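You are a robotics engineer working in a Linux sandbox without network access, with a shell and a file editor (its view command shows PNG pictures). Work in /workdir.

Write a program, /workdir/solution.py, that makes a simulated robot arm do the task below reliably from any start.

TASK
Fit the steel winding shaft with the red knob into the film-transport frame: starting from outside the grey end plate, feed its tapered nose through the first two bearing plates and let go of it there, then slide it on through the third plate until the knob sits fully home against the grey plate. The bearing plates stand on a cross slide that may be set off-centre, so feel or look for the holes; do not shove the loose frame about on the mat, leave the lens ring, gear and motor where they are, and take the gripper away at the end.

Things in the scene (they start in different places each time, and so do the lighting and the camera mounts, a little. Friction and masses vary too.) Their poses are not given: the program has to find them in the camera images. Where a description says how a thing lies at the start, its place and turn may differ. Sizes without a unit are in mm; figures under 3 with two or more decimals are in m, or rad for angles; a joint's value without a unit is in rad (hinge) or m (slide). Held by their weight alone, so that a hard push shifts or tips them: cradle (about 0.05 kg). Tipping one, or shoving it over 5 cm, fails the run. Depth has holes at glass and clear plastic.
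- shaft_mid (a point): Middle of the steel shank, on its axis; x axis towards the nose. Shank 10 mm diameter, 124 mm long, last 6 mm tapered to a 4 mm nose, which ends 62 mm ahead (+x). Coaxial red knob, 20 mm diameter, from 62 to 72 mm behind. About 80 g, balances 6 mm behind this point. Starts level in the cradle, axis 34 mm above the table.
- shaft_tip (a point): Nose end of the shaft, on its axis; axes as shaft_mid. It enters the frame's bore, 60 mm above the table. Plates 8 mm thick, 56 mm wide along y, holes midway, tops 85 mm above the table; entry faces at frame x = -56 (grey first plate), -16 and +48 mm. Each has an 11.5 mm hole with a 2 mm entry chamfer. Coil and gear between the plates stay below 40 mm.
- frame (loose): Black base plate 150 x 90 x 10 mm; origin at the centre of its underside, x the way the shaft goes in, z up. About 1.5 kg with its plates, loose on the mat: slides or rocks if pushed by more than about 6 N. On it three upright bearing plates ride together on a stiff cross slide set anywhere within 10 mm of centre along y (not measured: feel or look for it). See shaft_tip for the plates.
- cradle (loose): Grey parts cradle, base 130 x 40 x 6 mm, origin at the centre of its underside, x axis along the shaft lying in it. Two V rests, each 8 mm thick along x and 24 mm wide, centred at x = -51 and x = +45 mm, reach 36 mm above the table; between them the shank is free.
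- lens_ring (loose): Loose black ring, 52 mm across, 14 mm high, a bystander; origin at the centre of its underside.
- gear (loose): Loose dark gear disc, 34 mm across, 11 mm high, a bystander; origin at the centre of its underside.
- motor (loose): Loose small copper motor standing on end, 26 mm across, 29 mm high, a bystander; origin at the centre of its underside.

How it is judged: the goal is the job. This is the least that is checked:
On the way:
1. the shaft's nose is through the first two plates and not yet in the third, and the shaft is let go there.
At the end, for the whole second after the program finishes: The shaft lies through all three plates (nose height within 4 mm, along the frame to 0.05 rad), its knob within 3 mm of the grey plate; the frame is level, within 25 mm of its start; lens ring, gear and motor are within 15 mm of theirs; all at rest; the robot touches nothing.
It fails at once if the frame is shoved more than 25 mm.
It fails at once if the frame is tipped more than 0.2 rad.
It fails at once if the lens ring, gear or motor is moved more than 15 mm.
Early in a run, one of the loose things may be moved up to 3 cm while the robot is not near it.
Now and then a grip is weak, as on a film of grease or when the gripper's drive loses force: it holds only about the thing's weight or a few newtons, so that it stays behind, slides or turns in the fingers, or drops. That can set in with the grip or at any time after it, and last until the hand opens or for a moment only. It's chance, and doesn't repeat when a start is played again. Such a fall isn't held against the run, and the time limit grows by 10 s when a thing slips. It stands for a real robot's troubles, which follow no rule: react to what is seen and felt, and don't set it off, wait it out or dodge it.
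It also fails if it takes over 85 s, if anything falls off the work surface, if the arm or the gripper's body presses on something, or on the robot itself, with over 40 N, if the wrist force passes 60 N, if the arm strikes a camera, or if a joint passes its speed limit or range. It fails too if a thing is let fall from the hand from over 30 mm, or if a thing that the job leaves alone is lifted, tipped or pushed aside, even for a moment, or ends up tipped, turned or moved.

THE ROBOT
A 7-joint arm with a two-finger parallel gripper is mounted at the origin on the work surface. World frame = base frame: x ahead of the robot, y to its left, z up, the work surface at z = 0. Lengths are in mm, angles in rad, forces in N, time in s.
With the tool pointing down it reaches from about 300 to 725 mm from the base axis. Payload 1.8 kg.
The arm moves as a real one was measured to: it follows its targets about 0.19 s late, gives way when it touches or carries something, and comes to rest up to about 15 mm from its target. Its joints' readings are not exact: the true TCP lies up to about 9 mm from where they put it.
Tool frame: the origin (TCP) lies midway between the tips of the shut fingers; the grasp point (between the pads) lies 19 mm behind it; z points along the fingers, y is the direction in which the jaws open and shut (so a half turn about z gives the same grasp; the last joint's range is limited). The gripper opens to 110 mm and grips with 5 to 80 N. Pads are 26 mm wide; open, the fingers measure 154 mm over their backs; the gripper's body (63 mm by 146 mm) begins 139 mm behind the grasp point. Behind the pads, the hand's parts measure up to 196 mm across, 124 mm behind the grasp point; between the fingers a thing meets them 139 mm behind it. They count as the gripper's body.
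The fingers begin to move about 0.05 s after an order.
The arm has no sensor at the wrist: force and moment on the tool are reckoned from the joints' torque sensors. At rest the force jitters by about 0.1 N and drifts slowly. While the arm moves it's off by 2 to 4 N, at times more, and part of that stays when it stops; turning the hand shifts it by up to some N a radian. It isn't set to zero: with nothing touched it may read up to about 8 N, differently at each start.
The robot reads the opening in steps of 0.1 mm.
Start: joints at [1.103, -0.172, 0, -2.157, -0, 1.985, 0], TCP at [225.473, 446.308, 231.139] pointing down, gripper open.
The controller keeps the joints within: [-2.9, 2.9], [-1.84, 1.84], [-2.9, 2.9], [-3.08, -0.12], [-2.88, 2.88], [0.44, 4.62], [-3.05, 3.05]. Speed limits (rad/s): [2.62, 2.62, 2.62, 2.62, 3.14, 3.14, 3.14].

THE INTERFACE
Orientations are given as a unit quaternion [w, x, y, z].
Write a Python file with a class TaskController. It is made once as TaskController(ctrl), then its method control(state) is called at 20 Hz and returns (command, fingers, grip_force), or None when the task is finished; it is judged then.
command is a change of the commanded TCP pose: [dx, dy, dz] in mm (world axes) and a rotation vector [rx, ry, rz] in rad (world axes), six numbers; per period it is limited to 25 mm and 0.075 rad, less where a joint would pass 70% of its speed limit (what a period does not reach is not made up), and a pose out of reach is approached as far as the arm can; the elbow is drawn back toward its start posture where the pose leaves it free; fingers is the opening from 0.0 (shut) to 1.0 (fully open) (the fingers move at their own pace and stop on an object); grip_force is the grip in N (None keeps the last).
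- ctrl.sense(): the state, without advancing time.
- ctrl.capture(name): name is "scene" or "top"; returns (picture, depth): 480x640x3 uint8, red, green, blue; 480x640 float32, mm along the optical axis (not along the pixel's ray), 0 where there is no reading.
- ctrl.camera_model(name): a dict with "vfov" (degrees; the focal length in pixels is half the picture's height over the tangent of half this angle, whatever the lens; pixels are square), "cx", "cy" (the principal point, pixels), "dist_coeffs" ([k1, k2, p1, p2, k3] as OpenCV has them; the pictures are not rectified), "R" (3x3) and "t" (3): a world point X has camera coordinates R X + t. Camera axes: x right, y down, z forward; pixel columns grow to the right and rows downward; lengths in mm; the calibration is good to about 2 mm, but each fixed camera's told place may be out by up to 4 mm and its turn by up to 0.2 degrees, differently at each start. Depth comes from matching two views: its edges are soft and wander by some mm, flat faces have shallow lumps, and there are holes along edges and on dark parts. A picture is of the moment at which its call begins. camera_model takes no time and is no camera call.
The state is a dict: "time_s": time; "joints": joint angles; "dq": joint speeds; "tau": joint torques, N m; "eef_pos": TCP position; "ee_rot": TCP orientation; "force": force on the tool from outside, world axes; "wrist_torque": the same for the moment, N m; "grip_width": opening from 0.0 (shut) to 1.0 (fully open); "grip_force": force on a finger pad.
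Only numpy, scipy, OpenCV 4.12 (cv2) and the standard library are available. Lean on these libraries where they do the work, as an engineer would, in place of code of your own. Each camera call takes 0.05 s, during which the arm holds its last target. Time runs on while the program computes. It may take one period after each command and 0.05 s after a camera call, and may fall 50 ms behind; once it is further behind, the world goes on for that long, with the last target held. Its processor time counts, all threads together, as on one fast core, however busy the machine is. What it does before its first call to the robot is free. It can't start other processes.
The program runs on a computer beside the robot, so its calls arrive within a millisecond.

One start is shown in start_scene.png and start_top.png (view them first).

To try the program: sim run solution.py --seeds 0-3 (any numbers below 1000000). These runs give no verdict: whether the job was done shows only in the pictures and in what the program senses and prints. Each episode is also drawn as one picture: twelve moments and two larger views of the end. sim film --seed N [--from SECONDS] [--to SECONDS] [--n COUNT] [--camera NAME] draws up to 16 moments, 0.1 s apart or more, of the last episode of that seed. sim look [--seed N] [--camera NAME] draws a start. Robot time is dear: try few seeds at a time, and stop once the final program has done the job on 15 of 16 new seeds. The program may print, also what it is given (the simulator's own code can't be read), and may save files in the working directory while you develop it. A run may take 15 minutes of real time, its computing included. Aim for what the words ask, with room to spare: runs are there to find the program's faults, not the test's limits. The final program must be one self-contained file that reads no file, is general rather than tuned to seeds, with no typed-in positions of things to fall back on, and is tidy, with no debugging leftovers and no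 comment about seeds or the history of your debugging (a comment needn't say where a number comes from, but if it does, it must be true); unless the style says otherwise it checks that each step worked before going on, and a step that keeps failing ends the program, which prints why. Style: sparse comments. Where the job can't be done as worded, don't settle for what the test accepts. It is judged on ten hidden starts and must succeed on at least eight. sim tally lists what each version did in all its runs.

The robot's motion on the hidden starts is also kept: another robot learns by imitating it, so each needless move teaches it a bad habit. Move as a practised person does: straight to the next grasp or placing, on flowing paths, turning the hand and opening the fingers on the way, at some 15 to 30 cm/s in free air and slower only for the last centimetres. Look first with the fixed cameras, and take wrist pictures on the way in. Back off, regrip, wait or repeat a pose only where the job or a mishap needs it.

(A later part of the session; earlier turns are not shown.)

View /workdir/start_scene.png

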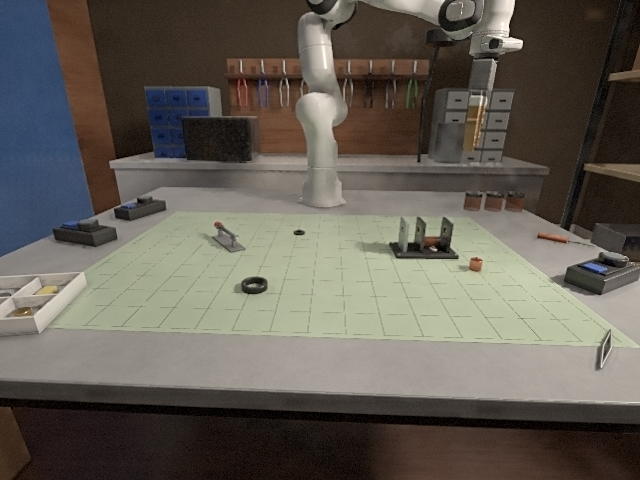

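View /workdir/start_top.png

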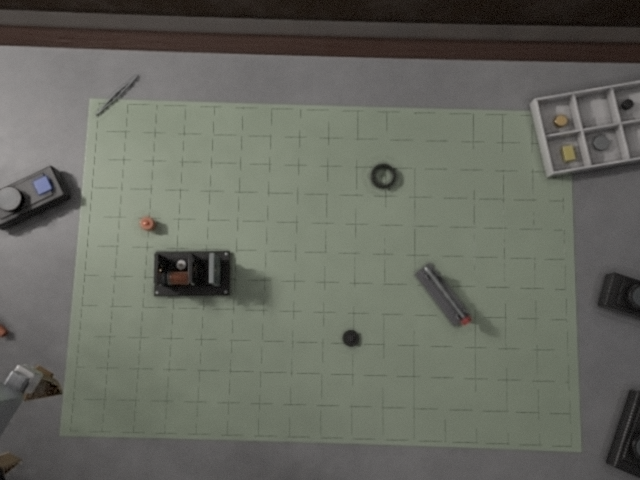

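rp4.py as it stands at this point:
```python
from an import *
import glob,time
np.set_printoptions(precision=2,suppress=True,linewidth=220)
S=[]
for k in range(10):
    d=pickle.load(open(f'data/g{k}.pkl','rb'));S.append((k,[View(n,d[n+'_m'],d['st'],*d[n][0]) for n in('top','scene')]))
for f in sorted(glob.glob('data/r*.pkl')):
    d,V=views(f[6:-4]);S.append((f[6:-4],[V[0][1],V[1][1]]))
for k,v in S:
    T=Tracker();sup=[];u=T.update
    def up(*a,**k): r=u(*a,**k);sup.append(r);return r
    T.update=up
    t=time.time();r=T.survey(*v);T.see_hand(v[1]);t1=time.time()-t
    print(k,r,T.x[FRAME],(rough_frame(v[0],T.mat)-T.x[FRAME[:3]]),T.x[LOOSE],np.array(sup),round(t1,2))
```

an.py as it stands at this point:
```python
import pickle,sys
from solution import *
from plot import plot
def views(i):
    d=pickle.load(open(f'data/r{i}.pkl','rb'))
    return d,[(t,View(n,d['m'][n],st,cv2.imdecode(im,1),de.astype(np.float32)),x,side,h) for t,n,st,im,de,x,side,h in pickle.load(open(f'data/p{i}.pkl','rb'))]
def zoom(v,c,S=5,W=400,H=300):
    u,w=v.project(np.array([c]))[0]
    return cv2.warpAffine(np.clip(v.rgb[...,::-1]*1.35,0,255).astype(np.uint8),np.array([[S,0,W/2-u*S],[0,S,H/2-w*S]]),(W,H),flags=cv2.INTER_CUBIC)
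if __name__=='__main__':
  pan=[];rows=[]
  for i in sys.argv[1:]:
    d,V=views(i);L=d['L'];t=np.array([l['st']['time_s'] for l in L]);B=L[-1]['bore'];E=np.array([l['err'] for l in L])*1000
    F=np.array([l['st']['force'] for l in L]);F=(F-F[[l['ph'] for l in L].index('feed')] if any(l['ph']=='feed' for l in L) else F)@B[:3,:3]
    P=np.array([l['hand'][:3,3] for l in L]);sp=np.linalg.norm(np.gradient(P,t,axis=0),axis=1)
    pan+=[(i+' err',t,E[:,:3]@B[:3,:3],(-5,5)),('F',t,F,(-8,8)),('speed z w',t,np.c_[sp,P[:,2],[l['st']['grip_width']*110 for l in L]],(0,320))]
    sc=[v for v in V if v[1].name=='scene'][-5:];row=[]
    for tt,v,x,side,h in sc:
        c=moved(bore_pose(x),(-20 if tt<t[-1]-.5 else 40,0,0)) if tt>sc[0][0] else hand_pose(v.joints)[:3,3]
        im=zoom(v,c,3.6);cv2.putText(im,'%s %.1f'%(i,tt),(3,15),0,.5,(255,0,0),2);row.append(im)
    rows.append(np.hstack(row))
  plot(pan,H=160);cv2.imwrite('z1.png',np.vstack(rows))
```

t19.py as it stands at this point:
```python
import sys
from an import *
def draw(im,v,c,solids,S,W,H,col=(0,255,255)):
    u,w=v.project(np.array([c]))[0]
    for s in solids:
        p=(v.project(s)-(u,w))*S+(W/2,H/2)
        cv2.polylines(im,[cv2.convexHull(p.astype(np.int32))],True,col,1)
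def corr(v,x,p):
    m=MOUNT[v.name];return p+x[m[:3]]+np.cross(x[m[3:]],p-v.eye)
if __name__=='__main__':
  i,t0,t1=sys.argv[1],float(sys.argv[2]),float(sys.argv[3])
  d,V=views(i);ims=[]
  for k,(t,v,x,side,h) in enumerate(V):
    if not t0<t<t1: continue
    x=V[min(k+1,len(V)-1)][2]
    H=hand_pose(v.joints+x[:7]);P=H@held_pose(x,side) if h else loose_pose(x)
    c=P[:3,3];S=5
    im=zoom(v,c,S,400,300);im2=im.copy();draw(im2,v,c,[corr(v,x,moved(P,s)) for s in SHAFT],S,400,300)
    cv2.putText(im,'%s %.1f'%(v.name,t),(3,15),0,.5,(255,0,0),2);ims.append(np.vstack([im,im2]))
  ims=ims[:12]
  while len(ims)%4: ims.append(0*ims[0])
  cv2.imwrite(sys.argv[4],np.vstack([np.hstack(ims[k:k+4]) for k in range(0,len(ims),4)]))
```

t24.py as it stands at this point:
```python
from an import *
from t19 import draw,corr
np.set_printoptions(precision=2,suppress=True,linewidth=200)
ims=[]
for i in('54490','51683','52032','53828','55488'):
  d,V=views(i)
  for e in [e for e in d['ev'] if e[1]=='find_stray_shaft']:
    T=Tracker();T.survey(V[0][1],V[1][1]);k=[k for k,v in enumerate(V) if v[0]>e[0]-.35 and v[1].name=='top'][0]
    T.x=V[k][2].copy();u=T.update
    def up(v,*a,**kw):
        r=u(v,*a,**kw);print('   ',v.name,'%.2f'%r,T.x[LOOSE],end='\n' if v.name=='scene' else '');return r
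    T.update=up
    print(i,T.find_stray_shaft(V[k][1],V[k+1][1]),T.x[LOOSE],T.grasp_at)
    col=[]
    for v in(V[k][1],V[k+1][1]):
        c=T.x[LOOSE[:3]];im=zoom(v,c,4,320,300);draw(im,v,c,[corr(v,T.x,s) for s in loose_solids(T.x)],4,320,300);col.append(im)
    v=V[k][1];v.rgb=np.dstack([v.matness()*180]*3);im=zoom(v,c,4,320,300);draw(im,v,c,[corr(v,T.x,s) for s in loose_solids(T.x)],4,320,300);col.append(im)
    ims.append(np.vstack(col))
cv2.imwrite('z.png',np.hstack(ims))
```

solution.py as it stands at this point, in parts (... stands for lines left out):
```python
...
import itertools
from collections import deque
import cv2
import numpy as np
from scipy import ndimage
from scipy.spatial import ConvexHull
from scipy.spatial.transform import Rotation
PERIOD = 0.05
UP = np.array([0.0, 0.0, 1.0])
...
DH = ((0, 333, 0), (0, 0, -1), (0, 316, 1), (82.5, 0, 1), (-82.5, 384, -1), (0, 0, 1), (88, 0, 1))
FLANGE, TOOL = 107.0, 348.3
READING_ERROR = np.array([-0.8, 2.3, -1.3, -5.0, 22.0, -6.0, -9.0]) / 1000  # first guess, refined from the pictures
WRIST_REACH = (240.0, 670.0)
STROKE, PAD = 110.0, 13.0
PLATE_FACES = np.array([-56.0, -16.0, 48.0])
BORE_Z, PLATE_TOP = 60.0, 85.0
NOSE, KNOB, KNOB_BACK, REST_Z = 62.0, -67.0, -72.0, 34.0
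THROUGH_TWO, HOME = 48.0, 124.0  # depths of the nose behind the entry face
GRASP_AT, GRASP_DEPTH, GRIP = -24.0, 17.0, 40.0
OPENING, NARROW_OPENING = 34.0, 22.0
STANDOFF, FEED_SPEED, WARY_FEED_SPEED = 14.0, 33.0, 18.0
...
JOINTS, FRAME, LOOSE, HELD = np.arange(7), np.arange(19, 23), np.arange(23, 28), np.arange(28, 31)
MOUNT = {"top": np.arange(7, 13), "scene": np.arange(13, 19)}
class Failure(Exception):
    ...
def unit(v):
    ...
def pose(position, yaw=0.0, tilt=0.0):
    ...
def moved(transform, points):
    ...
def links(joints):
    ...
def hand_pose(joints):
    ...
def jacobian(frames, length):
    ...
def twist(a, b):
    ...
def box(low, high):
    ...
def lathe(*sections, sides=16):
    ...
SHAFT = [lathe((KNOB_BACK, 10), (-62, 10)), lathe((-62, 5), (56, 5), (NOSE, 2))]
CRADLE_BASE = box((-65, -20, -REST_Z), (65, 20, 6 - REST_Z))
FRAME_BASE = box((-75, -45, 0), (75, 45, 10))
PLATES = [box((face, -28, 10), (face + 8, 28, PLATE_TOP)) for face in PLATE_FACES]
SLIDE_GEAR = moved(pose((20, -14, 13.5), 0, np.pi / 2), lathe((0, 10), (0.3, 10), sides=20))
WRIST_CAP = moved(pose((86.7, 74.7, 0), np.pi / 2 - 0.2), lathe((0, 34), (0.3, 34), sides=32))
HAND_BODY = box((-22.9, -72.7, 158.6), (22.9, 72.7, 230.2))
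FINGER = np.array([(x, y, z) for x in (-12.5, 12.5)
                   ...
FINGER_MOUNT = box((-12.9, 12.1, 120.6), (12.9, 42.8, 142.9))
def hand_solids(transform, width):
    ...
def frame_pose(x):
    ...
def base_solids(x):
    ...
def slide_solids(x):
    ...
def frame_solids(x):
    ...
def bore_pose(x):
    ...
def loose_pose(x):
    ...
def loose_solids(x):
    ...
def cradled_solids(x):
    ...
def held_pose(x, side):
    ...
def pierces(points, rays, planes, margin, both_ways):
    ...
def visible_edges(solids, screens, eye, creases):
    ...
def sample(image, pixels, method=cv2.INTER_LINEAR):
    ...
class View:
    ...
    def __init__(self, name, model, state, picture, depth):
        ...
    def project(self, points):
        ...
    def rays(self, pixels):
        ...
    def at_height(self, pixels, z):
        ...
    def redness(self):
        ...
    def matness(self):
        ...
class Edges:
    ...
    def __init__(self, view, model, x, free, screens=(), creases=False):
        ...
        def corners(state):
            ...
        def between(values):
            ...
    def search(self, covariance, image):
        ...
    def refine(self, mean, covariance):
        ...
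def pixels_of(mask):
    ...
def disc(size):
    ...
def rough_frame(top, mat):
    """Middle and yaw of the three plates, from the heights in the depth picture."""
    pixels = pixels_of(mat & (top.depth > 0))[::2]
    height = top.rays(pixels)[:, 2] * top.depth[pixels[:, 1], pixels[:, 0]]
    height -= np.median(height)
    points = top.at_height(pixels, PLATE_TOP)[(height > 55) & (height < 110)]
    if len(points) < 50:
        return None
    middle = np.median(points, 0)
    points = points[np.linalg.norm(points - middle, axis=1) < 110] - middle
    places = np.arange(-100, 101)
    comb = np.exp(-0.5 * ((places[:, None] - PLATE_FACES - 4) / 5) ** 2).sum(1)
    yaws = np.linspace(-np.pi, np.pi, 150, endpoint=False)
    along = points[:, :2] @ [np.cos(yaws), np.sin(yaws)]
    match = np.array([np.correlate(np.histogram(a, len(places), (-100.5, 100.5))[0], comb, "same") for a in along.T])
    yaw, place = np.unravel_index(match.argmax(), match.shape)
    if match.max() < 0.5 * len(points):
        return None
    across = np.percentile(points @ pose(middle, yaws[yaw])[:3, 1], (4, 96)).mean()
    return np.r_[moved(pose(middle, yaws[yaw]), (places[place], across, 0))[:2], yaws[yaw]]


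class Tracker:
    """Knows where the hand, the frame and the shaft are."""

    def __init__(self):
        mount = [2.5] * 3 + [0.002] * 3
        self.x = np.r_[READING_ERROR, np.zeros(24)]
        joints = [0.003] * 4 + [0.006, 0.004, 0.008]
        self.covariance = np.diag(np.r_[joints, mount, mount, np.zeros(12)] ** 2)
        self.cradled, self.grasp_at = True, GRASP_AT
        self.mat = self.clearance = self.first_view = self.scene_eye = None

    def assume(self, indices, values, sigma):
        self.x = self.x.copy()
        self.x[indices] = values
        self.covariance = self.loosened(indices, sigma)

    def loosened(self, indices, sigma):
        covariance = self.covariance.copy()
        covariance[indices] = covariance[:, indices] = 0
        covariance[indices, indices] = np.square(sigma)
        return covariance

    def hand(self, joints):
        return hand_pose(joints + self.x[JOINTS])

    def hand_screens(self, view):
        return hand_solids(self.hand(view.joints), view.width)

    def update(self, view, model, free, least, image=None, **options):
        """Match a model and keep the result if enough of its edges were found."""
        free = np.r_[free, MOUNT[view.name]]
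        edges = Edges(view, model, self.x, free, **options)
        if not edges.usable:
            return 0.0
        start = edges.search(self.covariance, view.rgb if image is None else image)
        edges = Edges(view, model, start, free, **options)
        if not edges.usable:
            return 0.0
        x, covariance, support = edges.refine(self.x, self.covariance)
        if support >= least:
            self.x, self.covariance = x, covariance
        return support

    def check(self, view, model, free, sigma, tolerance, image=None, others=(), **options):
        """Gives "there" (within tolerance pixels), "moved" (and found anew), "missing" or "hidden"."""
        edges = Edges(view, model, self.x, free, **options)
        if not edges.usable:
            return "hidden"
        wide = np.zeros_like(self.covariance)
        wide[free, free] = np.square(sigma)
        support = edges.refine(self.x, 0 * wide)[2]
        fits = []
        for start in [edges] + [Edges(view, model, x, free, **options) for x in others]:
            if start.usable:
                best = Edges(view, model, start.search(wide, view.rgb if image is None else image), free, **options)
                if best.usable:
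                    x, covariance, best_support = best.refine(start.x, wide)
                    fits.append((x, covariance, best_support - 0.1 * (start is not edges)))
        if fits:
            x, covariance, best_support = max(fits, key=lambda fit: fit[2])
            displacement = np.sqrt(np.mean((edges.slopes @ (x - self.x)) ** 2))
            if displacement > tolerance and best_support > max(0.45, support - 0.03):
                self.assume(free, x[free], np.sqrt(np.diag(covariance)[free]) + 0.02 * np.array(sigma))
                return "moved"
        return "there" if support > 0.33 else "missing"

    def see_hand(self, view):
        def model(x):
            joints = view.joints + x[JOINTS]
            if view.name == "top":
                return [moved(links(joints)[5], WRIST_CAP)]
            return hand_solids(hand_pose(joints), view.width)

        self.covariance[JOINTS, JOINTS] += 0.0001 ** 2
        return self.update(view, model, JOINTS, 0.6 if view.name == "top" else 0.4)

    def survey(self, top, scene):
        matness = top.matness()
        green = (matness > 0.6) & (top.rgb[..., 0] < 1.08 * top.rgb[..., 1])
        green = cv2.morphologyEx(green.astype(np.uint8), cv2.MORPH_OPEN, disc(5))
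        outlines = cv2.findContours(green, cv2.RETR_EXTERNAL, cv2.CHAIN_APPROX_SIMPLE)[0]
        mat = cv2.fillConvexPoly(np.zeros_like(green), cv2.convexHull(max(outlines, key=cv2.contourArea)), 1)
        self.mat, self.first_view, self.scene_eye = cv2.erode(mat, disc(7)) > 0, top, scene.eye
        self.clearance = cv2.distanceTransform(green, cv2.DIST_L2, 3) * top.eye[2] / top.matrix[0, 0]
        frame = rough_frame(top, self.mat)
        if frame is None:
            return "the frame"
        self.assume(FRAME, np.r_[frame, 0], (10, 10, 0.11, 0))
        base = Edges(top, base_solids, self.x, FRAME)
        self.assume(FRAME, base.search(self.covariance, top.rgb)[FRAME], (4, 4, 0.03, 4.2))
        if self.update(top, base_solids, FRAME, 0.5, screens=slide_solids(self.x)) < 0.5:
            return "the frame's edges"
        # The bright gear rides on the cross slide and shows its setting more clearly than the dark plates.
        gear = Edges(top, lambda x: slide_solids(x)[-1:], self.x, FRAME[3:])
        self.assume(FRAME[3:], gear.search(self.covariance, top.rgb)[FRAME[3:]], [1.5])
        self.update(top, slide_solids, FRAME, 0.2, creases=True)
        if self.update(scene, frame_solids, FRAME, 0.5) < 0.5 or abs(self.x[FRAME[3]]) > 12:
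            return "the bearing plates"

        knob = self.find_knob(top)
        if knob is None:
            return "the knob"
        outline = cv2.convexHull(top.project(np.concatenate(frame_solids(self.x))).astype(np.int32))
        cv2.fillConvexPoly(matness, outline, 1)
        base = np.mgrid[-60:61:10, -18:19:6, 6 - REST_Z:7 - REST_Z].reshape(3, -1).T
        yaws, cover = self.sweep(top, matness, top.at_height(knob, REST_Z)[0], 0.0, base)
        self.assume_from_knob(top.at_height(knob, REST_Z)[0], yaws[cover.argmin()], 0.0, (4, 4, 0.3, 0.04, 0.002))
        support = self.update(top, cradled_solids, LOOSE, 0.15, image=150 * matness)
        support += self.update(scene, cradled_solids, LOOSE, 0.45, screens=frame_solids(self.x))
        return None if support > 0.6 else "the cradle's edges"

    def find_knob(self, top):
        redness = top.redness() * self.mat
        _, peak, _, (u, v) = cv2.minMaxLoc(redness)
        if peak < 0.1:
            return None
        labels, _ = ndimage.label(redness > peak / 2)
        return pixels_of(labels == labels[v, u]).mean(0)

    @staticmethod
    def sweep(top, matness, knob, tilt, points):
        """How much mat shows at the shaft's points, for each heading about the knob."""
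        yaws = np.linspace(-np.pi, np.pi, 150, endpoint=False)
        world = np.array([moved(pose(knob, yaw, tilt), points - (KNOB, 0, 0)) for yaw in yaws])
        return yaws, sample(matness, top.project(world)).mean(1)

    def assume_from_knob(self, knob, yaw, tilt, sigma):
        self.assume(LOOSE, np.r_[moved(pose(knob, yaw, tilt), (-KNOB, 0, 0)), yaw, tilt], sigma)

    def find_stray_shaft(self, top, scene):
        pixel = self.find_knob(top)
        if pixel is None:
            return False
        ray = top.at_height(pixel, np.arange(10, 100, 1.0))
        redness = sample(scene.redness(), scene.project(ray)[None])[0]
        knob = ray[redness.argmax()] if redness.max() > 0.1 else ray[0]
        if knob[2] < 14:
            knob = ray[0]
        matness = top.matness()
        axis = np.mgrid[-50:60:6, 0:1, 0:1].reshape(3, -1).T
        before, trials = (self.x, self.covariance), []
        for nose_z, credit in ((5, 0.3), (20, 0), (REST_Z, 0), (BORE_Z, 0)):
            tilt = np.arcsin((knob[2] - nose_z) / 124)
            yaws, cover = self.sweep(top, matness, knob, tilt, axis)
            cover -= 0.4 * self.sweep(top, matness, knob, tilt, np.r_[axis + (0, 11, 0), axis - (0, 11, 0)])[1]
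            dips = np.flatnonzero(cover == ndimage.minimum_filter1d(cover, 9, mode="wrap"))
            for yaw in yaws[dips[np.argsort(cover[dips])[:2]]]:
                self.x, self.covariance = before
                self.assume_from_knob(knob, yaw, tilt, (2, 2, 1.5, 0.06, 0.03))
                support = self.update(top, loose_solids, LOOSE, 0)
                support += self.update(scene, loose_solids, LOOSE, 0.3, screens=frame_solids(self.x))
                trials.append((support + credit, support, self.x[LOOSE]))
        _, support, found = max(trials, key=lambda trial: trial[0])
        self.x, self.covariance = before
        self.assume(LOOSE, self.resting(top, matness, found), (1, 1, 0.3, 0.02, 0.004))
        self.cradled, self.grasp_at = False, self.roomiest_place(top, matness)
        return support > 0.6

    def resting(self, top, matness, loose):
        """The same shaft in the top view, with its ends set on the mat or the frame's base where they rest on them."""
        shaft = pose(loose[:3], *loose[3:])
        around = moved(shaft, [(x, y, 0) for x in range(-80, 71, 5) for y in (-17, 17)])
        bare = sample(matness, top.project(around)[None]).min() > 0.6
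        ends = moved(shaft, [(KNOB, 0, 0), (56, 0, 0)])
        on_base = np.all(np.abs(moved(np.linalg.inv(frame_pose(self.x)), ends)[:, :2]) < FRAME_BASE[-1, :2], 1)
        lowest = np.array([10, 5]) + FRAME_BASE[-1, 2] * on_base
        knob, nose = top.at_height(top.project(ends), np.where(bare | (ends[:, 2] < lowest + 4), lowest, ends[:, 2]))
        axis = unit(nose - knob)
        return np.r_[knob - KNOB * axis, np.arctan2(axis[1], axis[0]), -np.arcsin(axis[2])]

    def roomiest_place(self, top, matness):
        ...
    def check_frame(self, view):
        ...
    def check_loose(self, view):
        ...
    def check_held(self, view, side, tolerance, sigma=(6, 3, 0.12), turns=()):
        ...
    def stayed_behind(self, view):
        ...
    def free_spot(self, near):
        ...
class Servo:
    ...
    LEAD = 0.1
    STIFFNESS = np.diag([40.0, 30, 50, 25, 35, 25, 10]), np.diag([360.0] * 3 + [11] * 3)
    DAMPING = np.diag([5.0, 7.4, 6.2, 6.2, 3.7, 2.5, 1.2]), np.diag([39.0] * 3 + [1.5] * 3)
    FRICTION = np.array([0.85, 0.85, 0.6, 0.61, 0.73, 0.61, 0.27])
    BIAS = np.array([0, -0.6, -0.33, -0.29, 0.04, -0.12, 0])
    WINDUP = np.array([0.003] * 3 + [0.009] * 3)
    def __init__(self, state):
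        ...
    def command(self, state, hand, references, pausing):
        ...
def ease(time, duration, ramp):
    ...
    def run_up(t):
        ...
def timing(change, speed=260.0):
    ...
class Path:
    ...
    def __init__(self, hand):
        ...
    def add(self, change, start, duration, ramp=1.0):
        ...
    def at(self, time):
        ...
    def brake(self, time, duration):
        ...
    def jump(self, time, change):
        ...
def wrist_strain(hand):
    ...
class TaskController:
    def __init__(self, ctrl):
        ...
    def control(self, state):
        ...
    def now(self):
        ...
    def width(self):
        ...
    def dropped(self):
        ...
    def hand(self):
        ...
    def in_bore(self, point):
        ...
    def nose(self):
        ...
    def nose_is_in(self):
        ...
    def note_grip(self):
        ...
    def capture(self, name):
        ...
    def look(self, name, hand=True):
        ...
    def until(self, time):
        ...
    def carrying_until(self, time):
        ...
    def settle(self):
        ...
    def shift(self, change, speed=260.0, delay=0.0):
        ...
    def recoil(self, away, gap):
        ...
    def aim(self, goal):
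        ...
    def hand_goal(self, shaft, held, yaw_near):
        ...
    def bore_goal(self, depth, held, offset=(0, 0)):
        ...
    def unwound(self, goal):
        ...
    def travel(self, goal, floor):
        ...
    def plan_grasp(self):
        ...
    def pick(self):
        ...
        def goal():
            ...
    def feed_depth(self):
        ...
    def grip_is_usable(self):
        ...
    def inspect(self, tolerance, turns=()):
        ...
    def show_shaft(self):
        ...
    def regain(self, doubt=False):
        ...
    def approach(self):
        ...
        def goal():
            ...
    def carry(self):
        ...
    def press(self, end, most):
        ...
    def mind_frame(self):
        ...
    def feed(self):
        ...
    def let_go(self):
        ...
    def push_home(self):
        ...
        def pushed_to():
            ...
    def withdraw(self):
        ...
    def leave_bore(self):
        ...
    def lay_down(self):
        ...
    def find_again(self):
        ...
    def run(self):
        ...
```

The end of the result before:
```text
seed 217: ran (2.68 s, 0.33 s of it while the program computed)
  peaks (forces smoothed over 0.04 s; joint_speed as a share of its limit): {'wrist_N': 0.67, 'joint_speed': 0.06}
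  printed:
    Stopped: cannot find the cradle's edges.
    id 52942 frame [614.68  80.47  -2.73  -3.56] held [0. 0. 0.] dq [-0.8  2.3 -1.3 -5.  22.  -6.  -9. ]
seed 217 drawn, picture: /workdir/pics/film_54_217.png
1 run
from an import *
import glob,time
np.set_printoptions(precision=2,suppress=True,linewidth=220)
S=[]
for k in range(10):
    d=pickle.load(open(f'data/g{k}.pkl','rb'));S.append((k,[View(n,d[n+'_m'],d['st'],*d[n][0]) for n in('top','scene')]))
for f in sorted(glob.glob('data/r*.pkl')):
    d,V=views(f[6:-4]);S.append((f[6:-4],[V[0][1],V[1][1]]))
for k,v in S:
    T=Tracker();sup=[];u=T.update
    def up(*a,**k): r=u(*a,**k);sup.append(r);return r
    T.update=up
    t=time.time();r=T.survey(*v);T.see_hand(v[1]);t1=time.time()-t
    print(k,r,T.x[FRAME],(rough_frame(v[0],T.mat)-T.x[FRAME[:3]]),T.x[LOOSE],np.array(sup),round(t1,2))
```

```bash
cd /workdir && export OMP_NUM_THREADS=1; python3 rp4.py; cat > t27.py <<'E'
from an import *
from t19 import draw,corr
d,V=views(sys.argv[1]);T=Tracker();print(T.survey(V[0][1],V[1][1]),T.x[LOOSE]);ims=[]
for v in (V[0][1],V[1][1]):
    c=T.x[LOOSE[:3]];im=zoom(v,c,3,600,450);draw(im,v,c,[corr(v,T.x,s) for s in cradled_solids(T.x)],3,600,450);ims.append(im)
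v=V[0][1];m=np.dstack([v.matness()*255]*3).astype(np.uint8);r=np.dstack([np.clip(v.redness()*600,0,255)*(.3+.7*T.mat)]*3).astype(np.uint8)
cv2.imwrite('z.png',np.vstack([np.hstack(ims),cv2.resize(np.hstack([m,r]),(1200,450))]))
E
python3 t27.py 52942
```

View /workdir/z.png

```text
0 None [562.    50.87   1.11   5.98] [-8.38  6.18  0.06] [ 515.86 -345.53   33.89    0.72   -0.  ] [0.97 0.68 0.91 0.8  0.85 0.76] 0.21
1 None [428.82 123.78   0.52  -7.9 ] [ 2.26 -9.28 -0.02] [ 395.3  -229.48   33.97    1.18    0.  ] [0.98 0.55 0.85 0.67 0.92 0.73] 0.21
2 None [603.71 193.47  -1.69  -2.47] [-8.11  2.29  0.1 ] [ 492.7  -332.93   33.83    0.66   -0.  ] [0.89 0.6  0.96 0.87 0.92 0.68] 0.2
3 None [553.09  78.14   1.39   1.5 ] [-2.94 -3.23 -0.09] [ 618.43 -241.67   33.91    0.85   -0.  ] [0.95 0.6  0.83 0.65 0.86 0.75] 0.2
4 None [525.9  224.93   1.47   1.47] [-4.21 -6.25 -0.01] [ 518.06 -137.9    33.86    1.26    0.  ] [0.93 0.66 0.82 0.9  0.89 0.76] 0.24
5 None [531.66 113.88  -1.76   9.76] [ 6.82 -5.07  0.08] [ 470.   -273.37   34.01    1.06    0.  ] [0.87 0.5  0.94 0.39 0.91 0.81] 0.21
6 None [556.59  78.8    0.26  -8.85] [-3.35 -8.7  -0.01] [ 538.49 -391.86   33.9     0.12    0.  ] [0.84 0.7  0.91 0.59 0.75 0.74] 0.19
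7 None [477.49 205.45  -0.32  -3.58] [-4.26 -5.51  0.03] [ 535.89 -360.11   34.04    0.44   -0.  ] [0.95 0.61 0.99 0.8  0.87 0.78] 0.2
8 None [492.39 157.33  -3.06   6.86] [-0.21 -7.37  0.  ] [ 402.68 -312.85   34.02   -0.19   -0.  ] [0.95 0.64 0.97 0.5  0.8  0.74] 0.2
9 None [649.7   25.71  -1.04   5.62] [ 1.47  3.68 -0.05] [ 513.18 -213.12   33.87    0.23   -0.  ] [0.91 0.61 0.97 0.45 0.79 0.78] 0.19
51683 None [510.61 124.69   0.33   7.89] [-5.75 11.54  0.  ] [ 487.71 -318.07   33.91    0.61   -0.  ] [0.9  0.57 0.91 0.75 0.9  0.77] 0.2
51903 None [514.36 -31.87  -2.26  -9.6 ] [-13.52   7.52   0.08] [ 520.11 -187.96   33.89    0.64    0.  ] [0.94 0.58 0.95 0.79 0.85 0.72] 0.2
51969 None [698.57  76.32   3.09   8.32] [-6.33 -6.58  0.01] [ 493.3  -162.     33.92    0.95   -0.  ] [0.94 0.43 0.94 0.45 0.89 0.61] 0.2
52032 None [653.58  75.47   1.45  -5.18] [-2.41 -1.09  0.02] [ 481.04 -222.72   33.98    1.42    0.  ] [0.9  0.56 0.91 0.78 0.75 0.69] 0.2
52256 None [701.17  47.64   2.11   5.96] [-11.06  -1.73  -0.02] [ 573.57 -347.8    33.93    0.69   -0.  ] [0.77 0.45 0.93 0.61 0.87 0.76] 0.2
52497 None [428.57 123.84   0.53  -7.85] [ 2.94 -8.91 -0.02] [ 395.11 -229.39   33.97    1.18    0.  ] [0.98 0.54 0.84 0.66 0.9  0.79] 0.2
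52664 None [450.81  76.66   2.36  -0.51] [-3.78 -5.11 -0.06] [ 370.52 -284.56   34.05   -0.05   -0.  ] [0.98 0.56 0.97 0.48 0.77 0.81] 0.19
52942 the cradle's edges [618.    78.13  -2.73  -3.23] [-3.85  4.67 -0.04] [600.37  11.9   34.    -2.02  -0.  ] [0.87 0.58 0.93 0.19 0.16 0.73] 0.21
53066 None [522.39 188.38   1.21  -2.89] [-0.63 -3.38  0.01] [ 611.82 -182.81   33.97    0.84   -0.  ] [0.96 0.77 0.87 0.52 0.84 0.65] 0.21
53436 None [567.12 -16.32   0.73   1.8 ] [-4.19  1.23 -0.01] [ 483.53 -354.73   33.85    0.39    0.  ] [0.93 0.64 0.94 0.58 0.76 0.82] 0.2
53572 None [606.89 122.26  -0.02   1.93] [-4.55 -0.74 -0.06] [ 590.6  -199.73   34.03    0.61   -0.  ] [0.86 0.71 0.85 0.78 0.83 0.69] 0.19
53696 None [527.95 169.74   0.35   9.5 ] [-5.51  2.88  0.03] [ 577.84 -351.8    33.94    0.34   -0.  ] [0.85 0.73 0.93 0.86 0.81 0.77] 0.19
53723 None [609.12  11.02  -3.08   9.16] [ -1.71 -11.36  -0.02] [ 537.21 -347.61   34.06    0.52   -0.  ] [0.96 0.5  0.98 0.72 0.9  0.68] 0.2
53828 None [590.17 202.39   0.65  -1.82] [-0.54  0.96 -0.07] [ 514.66 -209.52   33.92    0.84   -0.  ] [0.85 0.66 0.9  0.57 0.82 0.63] 0.2
53839 None [476.98 205.36  -0.32  -3.57] [-4.76 -5.28  0.03] [ 535.45 -360.24   34.04    0.44   -0.  ] [0.95 0.61 0.99 0.81 0.85 0.79] 0.19
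53853 None [614.93  10.71   1.65   1.19] [-7.51 -0.51  0.07] [ 555.2  -323.33   33.99    0.81   -0.  ] [0.97 0.61 0.93 0.78 0.88 0.77] 0.18
54080 None [603.71 193.55  -1.69  -2.47] [-8.11  2.21  0.1 ] [ 492.7  -332.86   33.84    0.66   -0.  ] [0.89 0.6  0.96 0.86 0.92 0.69] 0.18
54271 None [561.87  50.83   1.11   6.02] [-8.29  6.07  0.06] [ 515.74 -345.53   33.88    0.72   -0.  ] [0.96 0.69 0.91 0.8  0.83 0.74] 0.19
54490 None [458.87  27.31  -0.01   4.02] [0.44 6.24 0.01] [ 506.75 -122.5    33.97    1.69   -0.  ] [0.95 0.49 0.87 0.6  0.84 0.79] 0.19
55488 None [489.99  67.39   0.54  -4.95] [ 2.25 -7.16 -0.  ] [ 533.25 -302.85   34.05    0.5    -0.  ] [0.84 0.67 0.88 0.53 0.79 0.71] 0.21
the cradle's edges [ 5.99600087e+02  1.35204481e+01  3.40028654e+01 -2.01823920e+00
 -4.97964425e-06]
```

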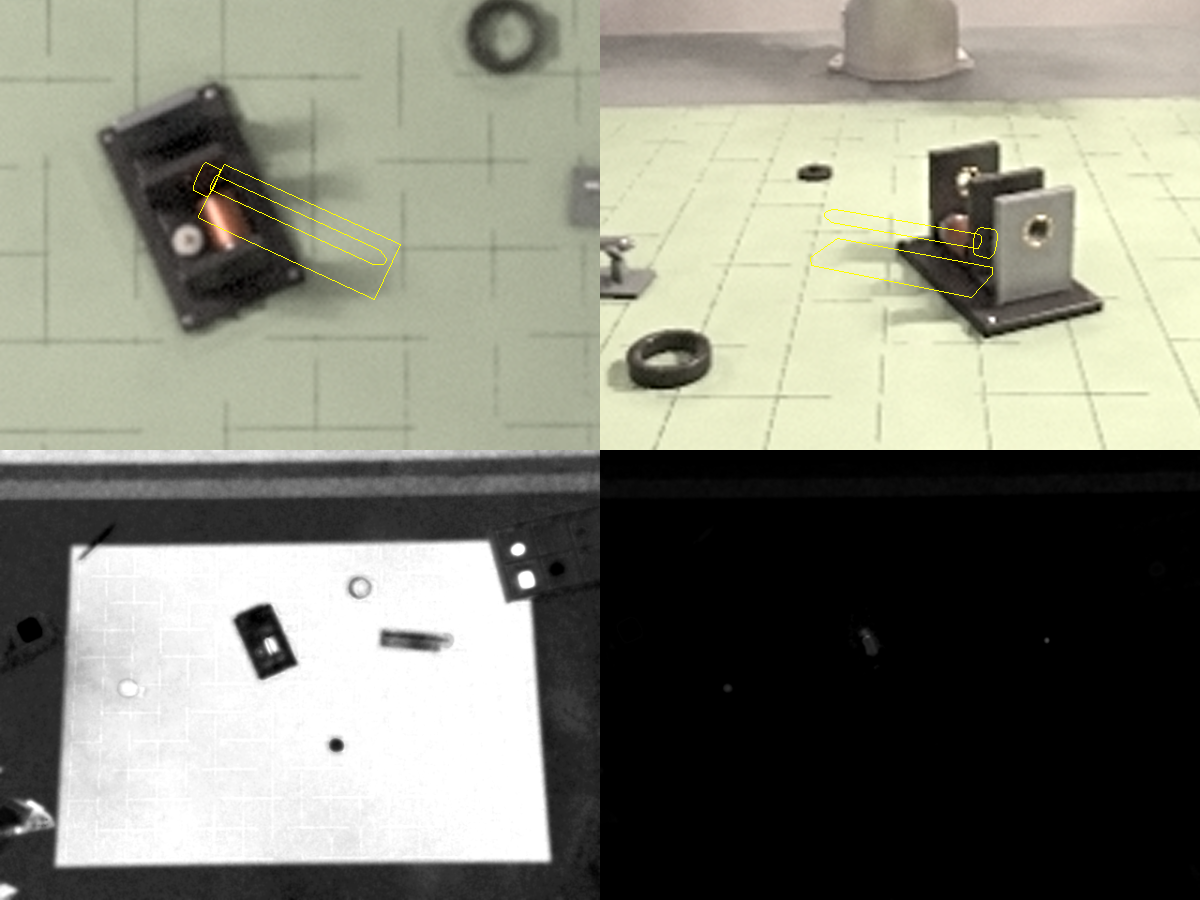

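```bash
cd /workdir && export OMP_NUM_THREADS=1; cat > t28.py <<'E'
from an import *
import glob
np.set_printoptions(precision=2,suppress=True,linewidth=220)
S=[]
for k in range(10):
    d=pickle.load(open(f'data/g{k}.pkl','rb'));S.append((k,[View(n,d[n+'_m'],d['st'],*d[n][0]) for n in('top','scene')]))
for f in sorted(glob.glob('data/r*.pkl')):
    d,V=views(f[6:-4]);S.append((f[6:-4],[V[0][1],V[1][1]]))
if __name__=='__main__':
  for k,v in S:
    T=Tracker();T.survey(*v);top=v[0];r=top.redness()*T.mat;m=top.matness()
    cv2.fillConvexPoly(m,cv2.convexHull(top.project(np.concatenate(frame_solids(T.x))).astype(np.int32)),1)
    pk=pixels_of((r==cv2.dilate(r,np.ones((25,25))))&(r>0.01));pk=pk[np.argsort(-r[pk[:,1],pk[:,0]])][:4];out=[]
    base = np.mgrid[-60:61:10, -18:19:6, 6 - REST_Z:7 - REST_Z].reshape(3, -1).T
    for p in pk:
        w=top.at_height(p,REST_Z)[0];out.append('%.2f cov %.2f (%4d %4d)'%(r[p[1],p[0]],T.sweep(top,m,w,0,base)[1].min(),w[0],w[1]))
    print(k,' | '.join(out))
E
python3 t28.py
```

```text
0 0.33 cov 0.19 ( 468 -384) | 0.09 cov 0.84 ( 544  383) | 0.08 cov 0.98 ( 560   65) | 0.02 cov 0.98 ( 548   17)
1 0.33 cov 0.12 ( 368 -294) | 0.07 cov 0.96 ( 601  322) | 0.06 cov 0.96 ( 428  128) | 0.04 cov 0.34 ( 379 -258)
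2 0.31 cov 0.19 ( 439 -370) | 0.07 cov 0.95 ( 612  204) | 0.06 cov 0.97 ( 480  348) | 0.01 cov 0.37 ( 511 -295)
3 0.29 cov 0.20 ( 577 -292) | 0.09 cov 0.90 ( 575  370) | 0.06 cov 0.98 ( 545   90) | 0.03 cov 0.98 ( 566   43)
4 0.31 cov 0.12 ( 497 -202) | 0.07 cov 0.96 ( 512  274) | 0.04 cov 0.95 ( 584  345) | 0.03 cov 0.21 ( 538  -94)
5 0.23 cov 0.24 ( 433 -334) | 0.03 cov 0.98 ( 534  349) | 0.01 cov 0.99 ( 541   74)
6 0.32 cov 0.13 ( 474 -397) | 0.05 cov 0.97 ( 602   99) | 0.04 cov 0.95 ( 498   47) | 0.03 cov 0.95 ( 520   78)
7 0.34 cov 0.18 ( 477 -391) | 0.07 cov 0.96 ( 486  193) | 0.06 cov 0.92 ( 499  303) | 0.03 cov 0.94 ( 421  232)
8 0.30 cov 0.12 ( 335 -302) | 0.08 cov 0.93 ( 502  331) | 0.07 cov 0.95 ( 472  136)
9 0.27 cov 0.27 ( 452 -227) | 0.04 cov 0.92 ( 662   11) | 0.03 cov 0.84 ( 588  331) | 0.01 cov 0.99 ( 632   64)
51683 0.31 cov 0.31 ( 432 -348) | 0.08 cov 0.95 ( 477  334) | 0.06 cov 0.97 ( 537  145) | 0.02 cov 0.39 ( 523 -268)
51903 0.25 cov 0.20 ( 464 -226) | 0.05 cov 0.93 ( 488  325) | 0.02 cov 0.47 ( 525 -166) | 0.02 cov 0.25 ( 560 -155)
51969 0.29 cov 0.23 ( 458 -212) | 0.10 cov 0.95 ( 563  285) | 0.09 cov 0.98 ( 672   56) | 0.01 cov 0.42 ( 510 -139)
52032 0.33 cov 0.18 ( 472 -291) | 0.11 cov 0.87 ( 531  349) | 0.09 cov 0.97 ( 646   76) | 0.04 cov 0.97 ( 669   33)
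52256 0.29 cov 0.34 ( 522 -386) | 0.09 cov 0.76 ( 569  379)
52497 0.33 cov 0.12 ( 368 -294) | 0.07 cov 0.96 ( 601  322) | 0.06 cov 0.97 ( 428  128) | 0.04 cov 0.34 ( 379 -258)
52664 0.29 cov 0.13 ( 306 -286) | 0.07 cov 0.98 ( 555  333) | 0.06 cov 0.96 ( 431   77) | 0.03 cov 0.31 ( 409 -271)
52942 0.16 cov 0.97 ( 624   72) | 0.13 cov 0.44 ( 610 -300) | 0.08 cov 0.83 ( 516  360) | 0.03 cov 0.97 ( 558   56)
53066 0.32 cov 0.20 ( 568 -229) | 0.10 cov 0.90 ( 478  329) | 0.08 cov 0.96 ( 518  199) | 0.05 cov 0.96 ( 502  164)
53436 0.32 cov 0.11 ( 421 -380) | 0.02 cov 0.98 ( 604  -10) | 0.02 cov 0.98 ( 559  -57) | 0.02 cov 0.80 ( 571  329)
53572 0.36 cov 0.11 ( 536 -238) | 0.07 cov 0.65 ( 495  393) | 0.06 cov 0.92 ( 619  131) | 0.03 cov 0.24 ( 620 -176)
53696 0.30 cov 0.20 ( 512 -374) | 0.07 cov 0.89 ( 533  185) | 0.07 cov 0.82 ( 490  361) | 0.03 cov 0.90 ( 562  153)
53723 0.20 cov 0.26 ( 480 -384) | 0.02 cov 0.95 ( 596  -14)
53828 0.32 cov 0.20 ( 471 -254) | 0.07 cov 0.93 ( 564  337) | 0.06 cov 0.97 ( 601  224) | 0.02 cov 0.53 ( 493 -207)
53839 0.34 cov 0.18 ( 477 -391) | 0.07 cov 0.96 ( 486  193) | 0.06 cov 0.92 ( 499  303) | 0.03 cov 0.94 ( 421  232)
53853 0.32 cov 0.14 ( 509 -372) | 0.10 cov 0.80 ( 523  293) | 0.08 cov 0.93 ( 594    8) | 0.04 cov 0.85 ( 617  -33)
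54080 0.31 cov 0.19 ( 439 -370) | 0.07 cov 0.95 ( 612  204) | 0.06 cov 0.97 ( 480  348) | 0.01 cov 0.37 ( 511 -295)
54271 0.33 cov 0.19 ( 468 -384) | 0.09 cov 0.84 ( 544  383) | 0.08 cov 0.98 ( 560   65) | 0.02 cov 0.98 ( 548   17)
54490 0.23 cov 0.24 ( 516 -189) | 0.06 cov 0.84 ( 478  322) | 0.05 cov 0.82 ( 477   46)
55488 0.36 cov 0.09 ( 475 -333) | 0.07 cov 0.97 ( 485   75) | 0.07 cov 0.79 ( 581  352) | 0.02 cov 0.96 ( 442   20)
```

```bash
cd /workdir && export OMP_NUM_THREADS=1; python3 - <<'E'
s=open('solution.py').read()
def between(a,b,new):
    global s
    i=s.index(a);j=s.index(b,i);s=s[:i]+new+s[j:]
between("        knob = self.find_knob(top)\n","        support = self.update(top, cradled_solids",'''        # The copper parts can look as red as the knob, but have no cradle beside them.
        outline = cv2.convexHull(top.project(np.concatenate(frame_solids(self.x))).astype(np.int32))
        cv2.fillConvexPoly(matness, outline, 1)
        base = np.mgrid[-60:61:10, -18:19:6, 6 - REST_Z:7 - REST_Z].reshape(3, -1).T
        options = []
        for redness, pixel in self.red_spots(top):
            knob = top.at_height(pixel, REST_Z)[0]
            yaws, cover = self.sweep(top, matness, knob, 0.0, base)
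            options.append((redness * (1 - cover.min()), knob, yaws[cover.argmin()]))
        if not options:
            return "the knob"
        _, knob, yaw = max(options, key=lambda option: option[0])
        self.assume_from_knob(knob, yaw, 0.0, (4, 4, 0.3, 0.04, 0.002))
''')
between("    def find_knob(","    @staticmethod",'''    def red_spots(self, top):
        """Redness and middle of the few reddest spots on the mat."""
        redness = top.redness() * self.mat
        least, spots = max(0.04, 0.4 * redness.max()), []
        for _ in range(3):
            _, peak, _, (u, v) = cv2.minMaxLoc(redness)
            if peak < least:
                break
            spot = cv2.connectedComponents((redness > peak / 2).astype(np.uint8))[1]
            spots.append((peak, pixels_of(spot == spot[v, u]).mean(0)))
            cv2.circle(redness, (u, v), 15, 0, cv2.FILLED)
        return spots

''')
between("    def find_stray_shaft(","    def resting",'''    def stray_fits(self, top, scene, matness, pixel):
        """Merit, support and pose of the ways a shaft might lie with its knob at this pixel."""
        ray = top.at_height(pixel, np.arange(10, 100, 1.0))
        redness = sample(scene.redness(), scene.project(ray)[None])[0]
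        knob = ray[redness.argmax()] if redness.max() > 0.1 else ray[0]
        if knob[2] < 14:
            knob = ray[0]
        axis = np.mgrid[-50:60:6, 0:1, 0:1].reshape(3, -1).T
        before, fits = (self.x, self.covariance), []
        for nose_z, credit in ((5, 0.3), (20, 0), (REST_Z, 0), (BORE_Z, 0)):
            tilt = np.arcsin((knob[2] - nose_z) / 124)
            yaws, cover = self.sweep(top, matness, knob, tilt, axis)
            cover -= 0.4 * self.sweep(top, matness, knob, tilt, np.r_[axis + (0, 11, 0), axis - (0, 11, 0)])[1]
            dips = np.flatnonzero(cover == ndimage.minimum_filter1d(cover, 9, mode="wrap"))
            for yaw in yaws[dips[np.argsort(cover[dips])[:2]]]:
                self.assume_from_knob(knob, yaw, tilt, (2, 2, 1.5, 0.06, 0.03))
                support = self.update(top, loose_solids, LOOSE, 0)
                support += self.update(scene, loose_solids, LOOSE, 0.3, screens=frame_solids(self.x))
                fits.append((support + credit, support, self.x[LOOSE]))
                self.x, self.covariance = before
        return fits

    def find_stray_shaft(self, top, scene):
        matness = top.matness()
        fits = [fit for redness, pixel in self.red_spots(top) if redness > 0.1
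                for fit in self.stray_fits(top, scene, matness, pixel)]
        if not fits:
            return False
        _, support, found = max(fits, key=lambda fit: fit[0])
        self.assume(LOOSE, self.resting(top, matness, found), (1, 1, 0.3, 0.02, 0.004))
        self.cradled, self.grasp_at = False, self.roomiest_place(top, matness)
        return support > 0.6

''')
open('solution.py','w').write(s)
E
python3 rp4.py | cut -c1-170; python3 t24.py | grep -E 'True|False'; python3 t27.py 52942; awk 'length>120{print FNR": "length}' solution.py
```

View /workdir/z.png

```text
0 None [562.    50.87   1.11   5.98] [-8.38  6.18  0.06] [ 515.86 -345.53   33.89    0.72   -0.  ] [0.97 0.68 0.91 0.8  0.85 0.76] 0.2
1 None [428.82 123.78   0.52  -7.9 ] [ 2.26 -9.28 -0.02] [ 395.3  -229.48   33.97    1.18    0.  ] [0.98 0.55 0.85 0.67 0.92 0.73] 0.23
2 None [603.71 193.47  -1.69  -2.47] [-8.11  2.29  0.1 ] [ 492.7  -332.93   33.83    0.66   -0.  ] [0.89 0.6  0.96 0.87 0.92 0.68] 0.19
3 None [553.09  78.14   1.39   1.5 ] [-2.94 -3.23 -0.09] [ 618.43 -241.67   33.91    0.85   -0.  ] [0.95 0.6  0.83 0.65 0.86 0.75] 0.18
4 None [525.9  224.93   1.47   1.47] [-4.21 -6.25 -0.01] [ 518.06 -137.9    33.86    1.26    0.  ] [0.93 0.66 0.82 0.9  0.89 0.76] 0.18
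5 None [531.66 113.88  -1.76   9.76] [ 6.82 -5.07  0.08] [ 470.   -273.37   34.01    1.06    0.  ] [0.87 0.5  0.94 0.39 0.91 0.81] 0.2
6 None [556.59  78.8    0.26  -8.85] [-3.35 -8.7  -0.01] [ 538.49 -391.86   33.9     0.12    0.  ] [0.84 0.7  0.91 0.59 0.75 0.74] 0.22
7 None [477.49 205.45  -0.32  -3.58] [-4.26 -5.51  0.03] [ 535.89 -360.11   34.04    0.44   -0.  ] [0.95 0.61 0.99 0.8  0.87 0.78] 0.18
8 None [492.39 157.33  -3.06   6.86] [-0.21 -7.37  0.  ] [ 402.68 -312.85   34.02   -0.19   -0.  ] [0.95 0.64 0.97 0.5  0.8  0.74] 0.18
9 None [649.7   25.71  -1.04   5.62] [ 1.47  3.68 -0.05] [ 513.18 -213.12   33.87    0.23   -0.  ] [0.91 0.61 0.97 0.45 0.79 0.78] 0.18
51683 None [510.61 124.69   0.33   7.89] [-5.75 11.54  0.  ] [ 487.71 -318.07   33.91    0.61   -0.  ] [0.9  0.57 0.91 0.75 0.9  0.77] 0.19
51903 None [514.36 -31.87  -2.26  -9.6 ] [-13.52   7.52   0.08] [ 520.11 -187.96   33.89    0.64    0.  ] [0.94 0.58 0.95 0.79 0.85 0.72] 0.18
51969 None [698.57  76.32   3.09   8.32] [-6.33 -6.58  0.01] [ 493.3  -162.     33.92    0.95   -0.  ] [0.94 0.43 0.94 0.45 0.89 0.61] 0.18
52032 None [653.58  75.47   1.45  -5.18] [-2.41 -1.09  0.02] [ 481.04 -222.72   33.98    1.42    0.  ] [0.9  0.56 0.91 0.78 0.75 0.69] 0.18
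52256 None [701.17  47.64   2.11   5.96] [-11.06  -1.73  -0.02] [ 573.57 -347.8    33.93    0.69   -0.  ] [0.77 0.45 0.93 0.61 0.87 0.76] 0.19
52497 None [428.57 123.84   0.53  -7.85] [ 2.94 -8.91 -0.02] [ 395.11 -229.39   33.97    1.18    0.  ] [0.98 0.54 0.84 0.66 0.9  0.79] 0.2
52664 None [450.81  76.66   2.36  -0.51] [-3.78 -5.11 -0.06] [ 370.52 -284.56   34.05   -0.05   -0.  ] [0.98 0.56 0.97 0.48 0.77 0.81] 0.19
52942 None [618.27  77.55  -2.73  -3.22] [-4.12  5.25 -0.04] [ 616.78 -235.84   33.88    1.47    0.  ] [0.87 0.58 0.93 0.59 0.87 0.74] 0.25
53066 None [522.39 188.38   1.21  -2.89] [-0.63 -3.38  0.01] [ 611.82 -182.81   33.97    0.84   -0.  ] [0.96 0.77 0.87 0.52 0.84 0.65] 0.19
53436 None [567.12 -16.32   0.73   1.8 ] [-4.19  1.23 -0.01] [ 483.53 -354.73   33.85    0.39    0.  ] [0.93 0.64 0.94 0.58 0.76 0.82] 0.2
53572 None [606.89 122.26  -0.02   1.93] [-4.55 -0.74 -0.06] [ 590.6  -199.73   34.03    0.61   -0.  ] [0.86 0.71 0.85 0.78 0.83 0.69] 0.18
53696 None [527.95 169.74   0.35   9.5 ] [-5.51  2.88  0.03] [ 577.84 -351.8    33.94    0.34   -0.  ] [0.85 0.73 0.93 0.86 0.81 0.77] 0.18
53723 None [609.12  11.02  -3.08   9.16] [ -1.71 -11.36  -0.02] [ 537.21 -347.61   34.06    0.52   -0.  ] [0.96 0.5  0.98 0.72 0.9  0.68] 0.18
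53828 None [590.17 202.39   0.65  -1.82] [-0.54  0.96 -0.07] [ 514.66 -209.52   33.92    0.84   -0.  ] [0.85 0.66 0.9  0.57 0.82 0.63] 0.18
53839 None [476.98 205.36  -0.32  -3.57] [-4.76 -5.28  0.03] [ 535.45 -360.24   34.04    0.44   -0.  ] [0.95 0.61 0.99 0.81 0.85 0.79] 0.18
53853 None [614.93  10.71   1.65   1.19] [-7.51 -0.51  0.07] [ 555.2  -323.33   33.99    0.81   -0.  ] [0.97 0.61 0.93 0.78 0.88 0.77] 0.18
54080 None [603.71 193.55  -1.69  -2.47] [-8.11  2.21  0.1 ] [ 492.7  -332.86   33.84    0.66   -0.  ] [0.89 0.6  0.96 0.86 0.92 0.69] 0.18
54271 None [561.87  50.83   1.11   6.02] [-8.29  6.07  0.06] [ 515.74 -345.53   33.88    0.72   -0.  ] [0.96 0.69 0.91 0.8  0.83 0.74] 0.18
54490 None [458.87  27.31  -0.01   4.02] [0.44 6.24 0.01] [ 506.75 -122.5    33.97    1.69   -0.  ] [0.95 0.49 0.87 0.6  0.84 0.79] 0.18
55488 None [489.99  67.39   0.54  -4.95] [ 2.25 -7.16 -0.  ] [ 533.25 -302.85   34.05    0.5    -0.  ] [0.84 0.67 0.88 0.53 0.79 0.71] 0.18
54490 True [466.12 -75.91   7.27   1.24   0.04] -24.0
51683 True [391.22  94.88  12.72   0.3   -0.04] -24.0
52032 True [634.7  -73.04   7.26   1.46   0.04] -22.0
53828 True [462.68 -86.48   7.27   0.86   0.04] -24.0
53828 True [461.96 -83.73   7.27   0.83   0.04] -24.0
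55488 True [ 461.55 -134.82    7.28    0.56    0.04] -24.0
None [ 6.16456252e+02 -2.34265355e+02  3.39227824e+01  1.46939220e+00
  1.73638434e-04]
```

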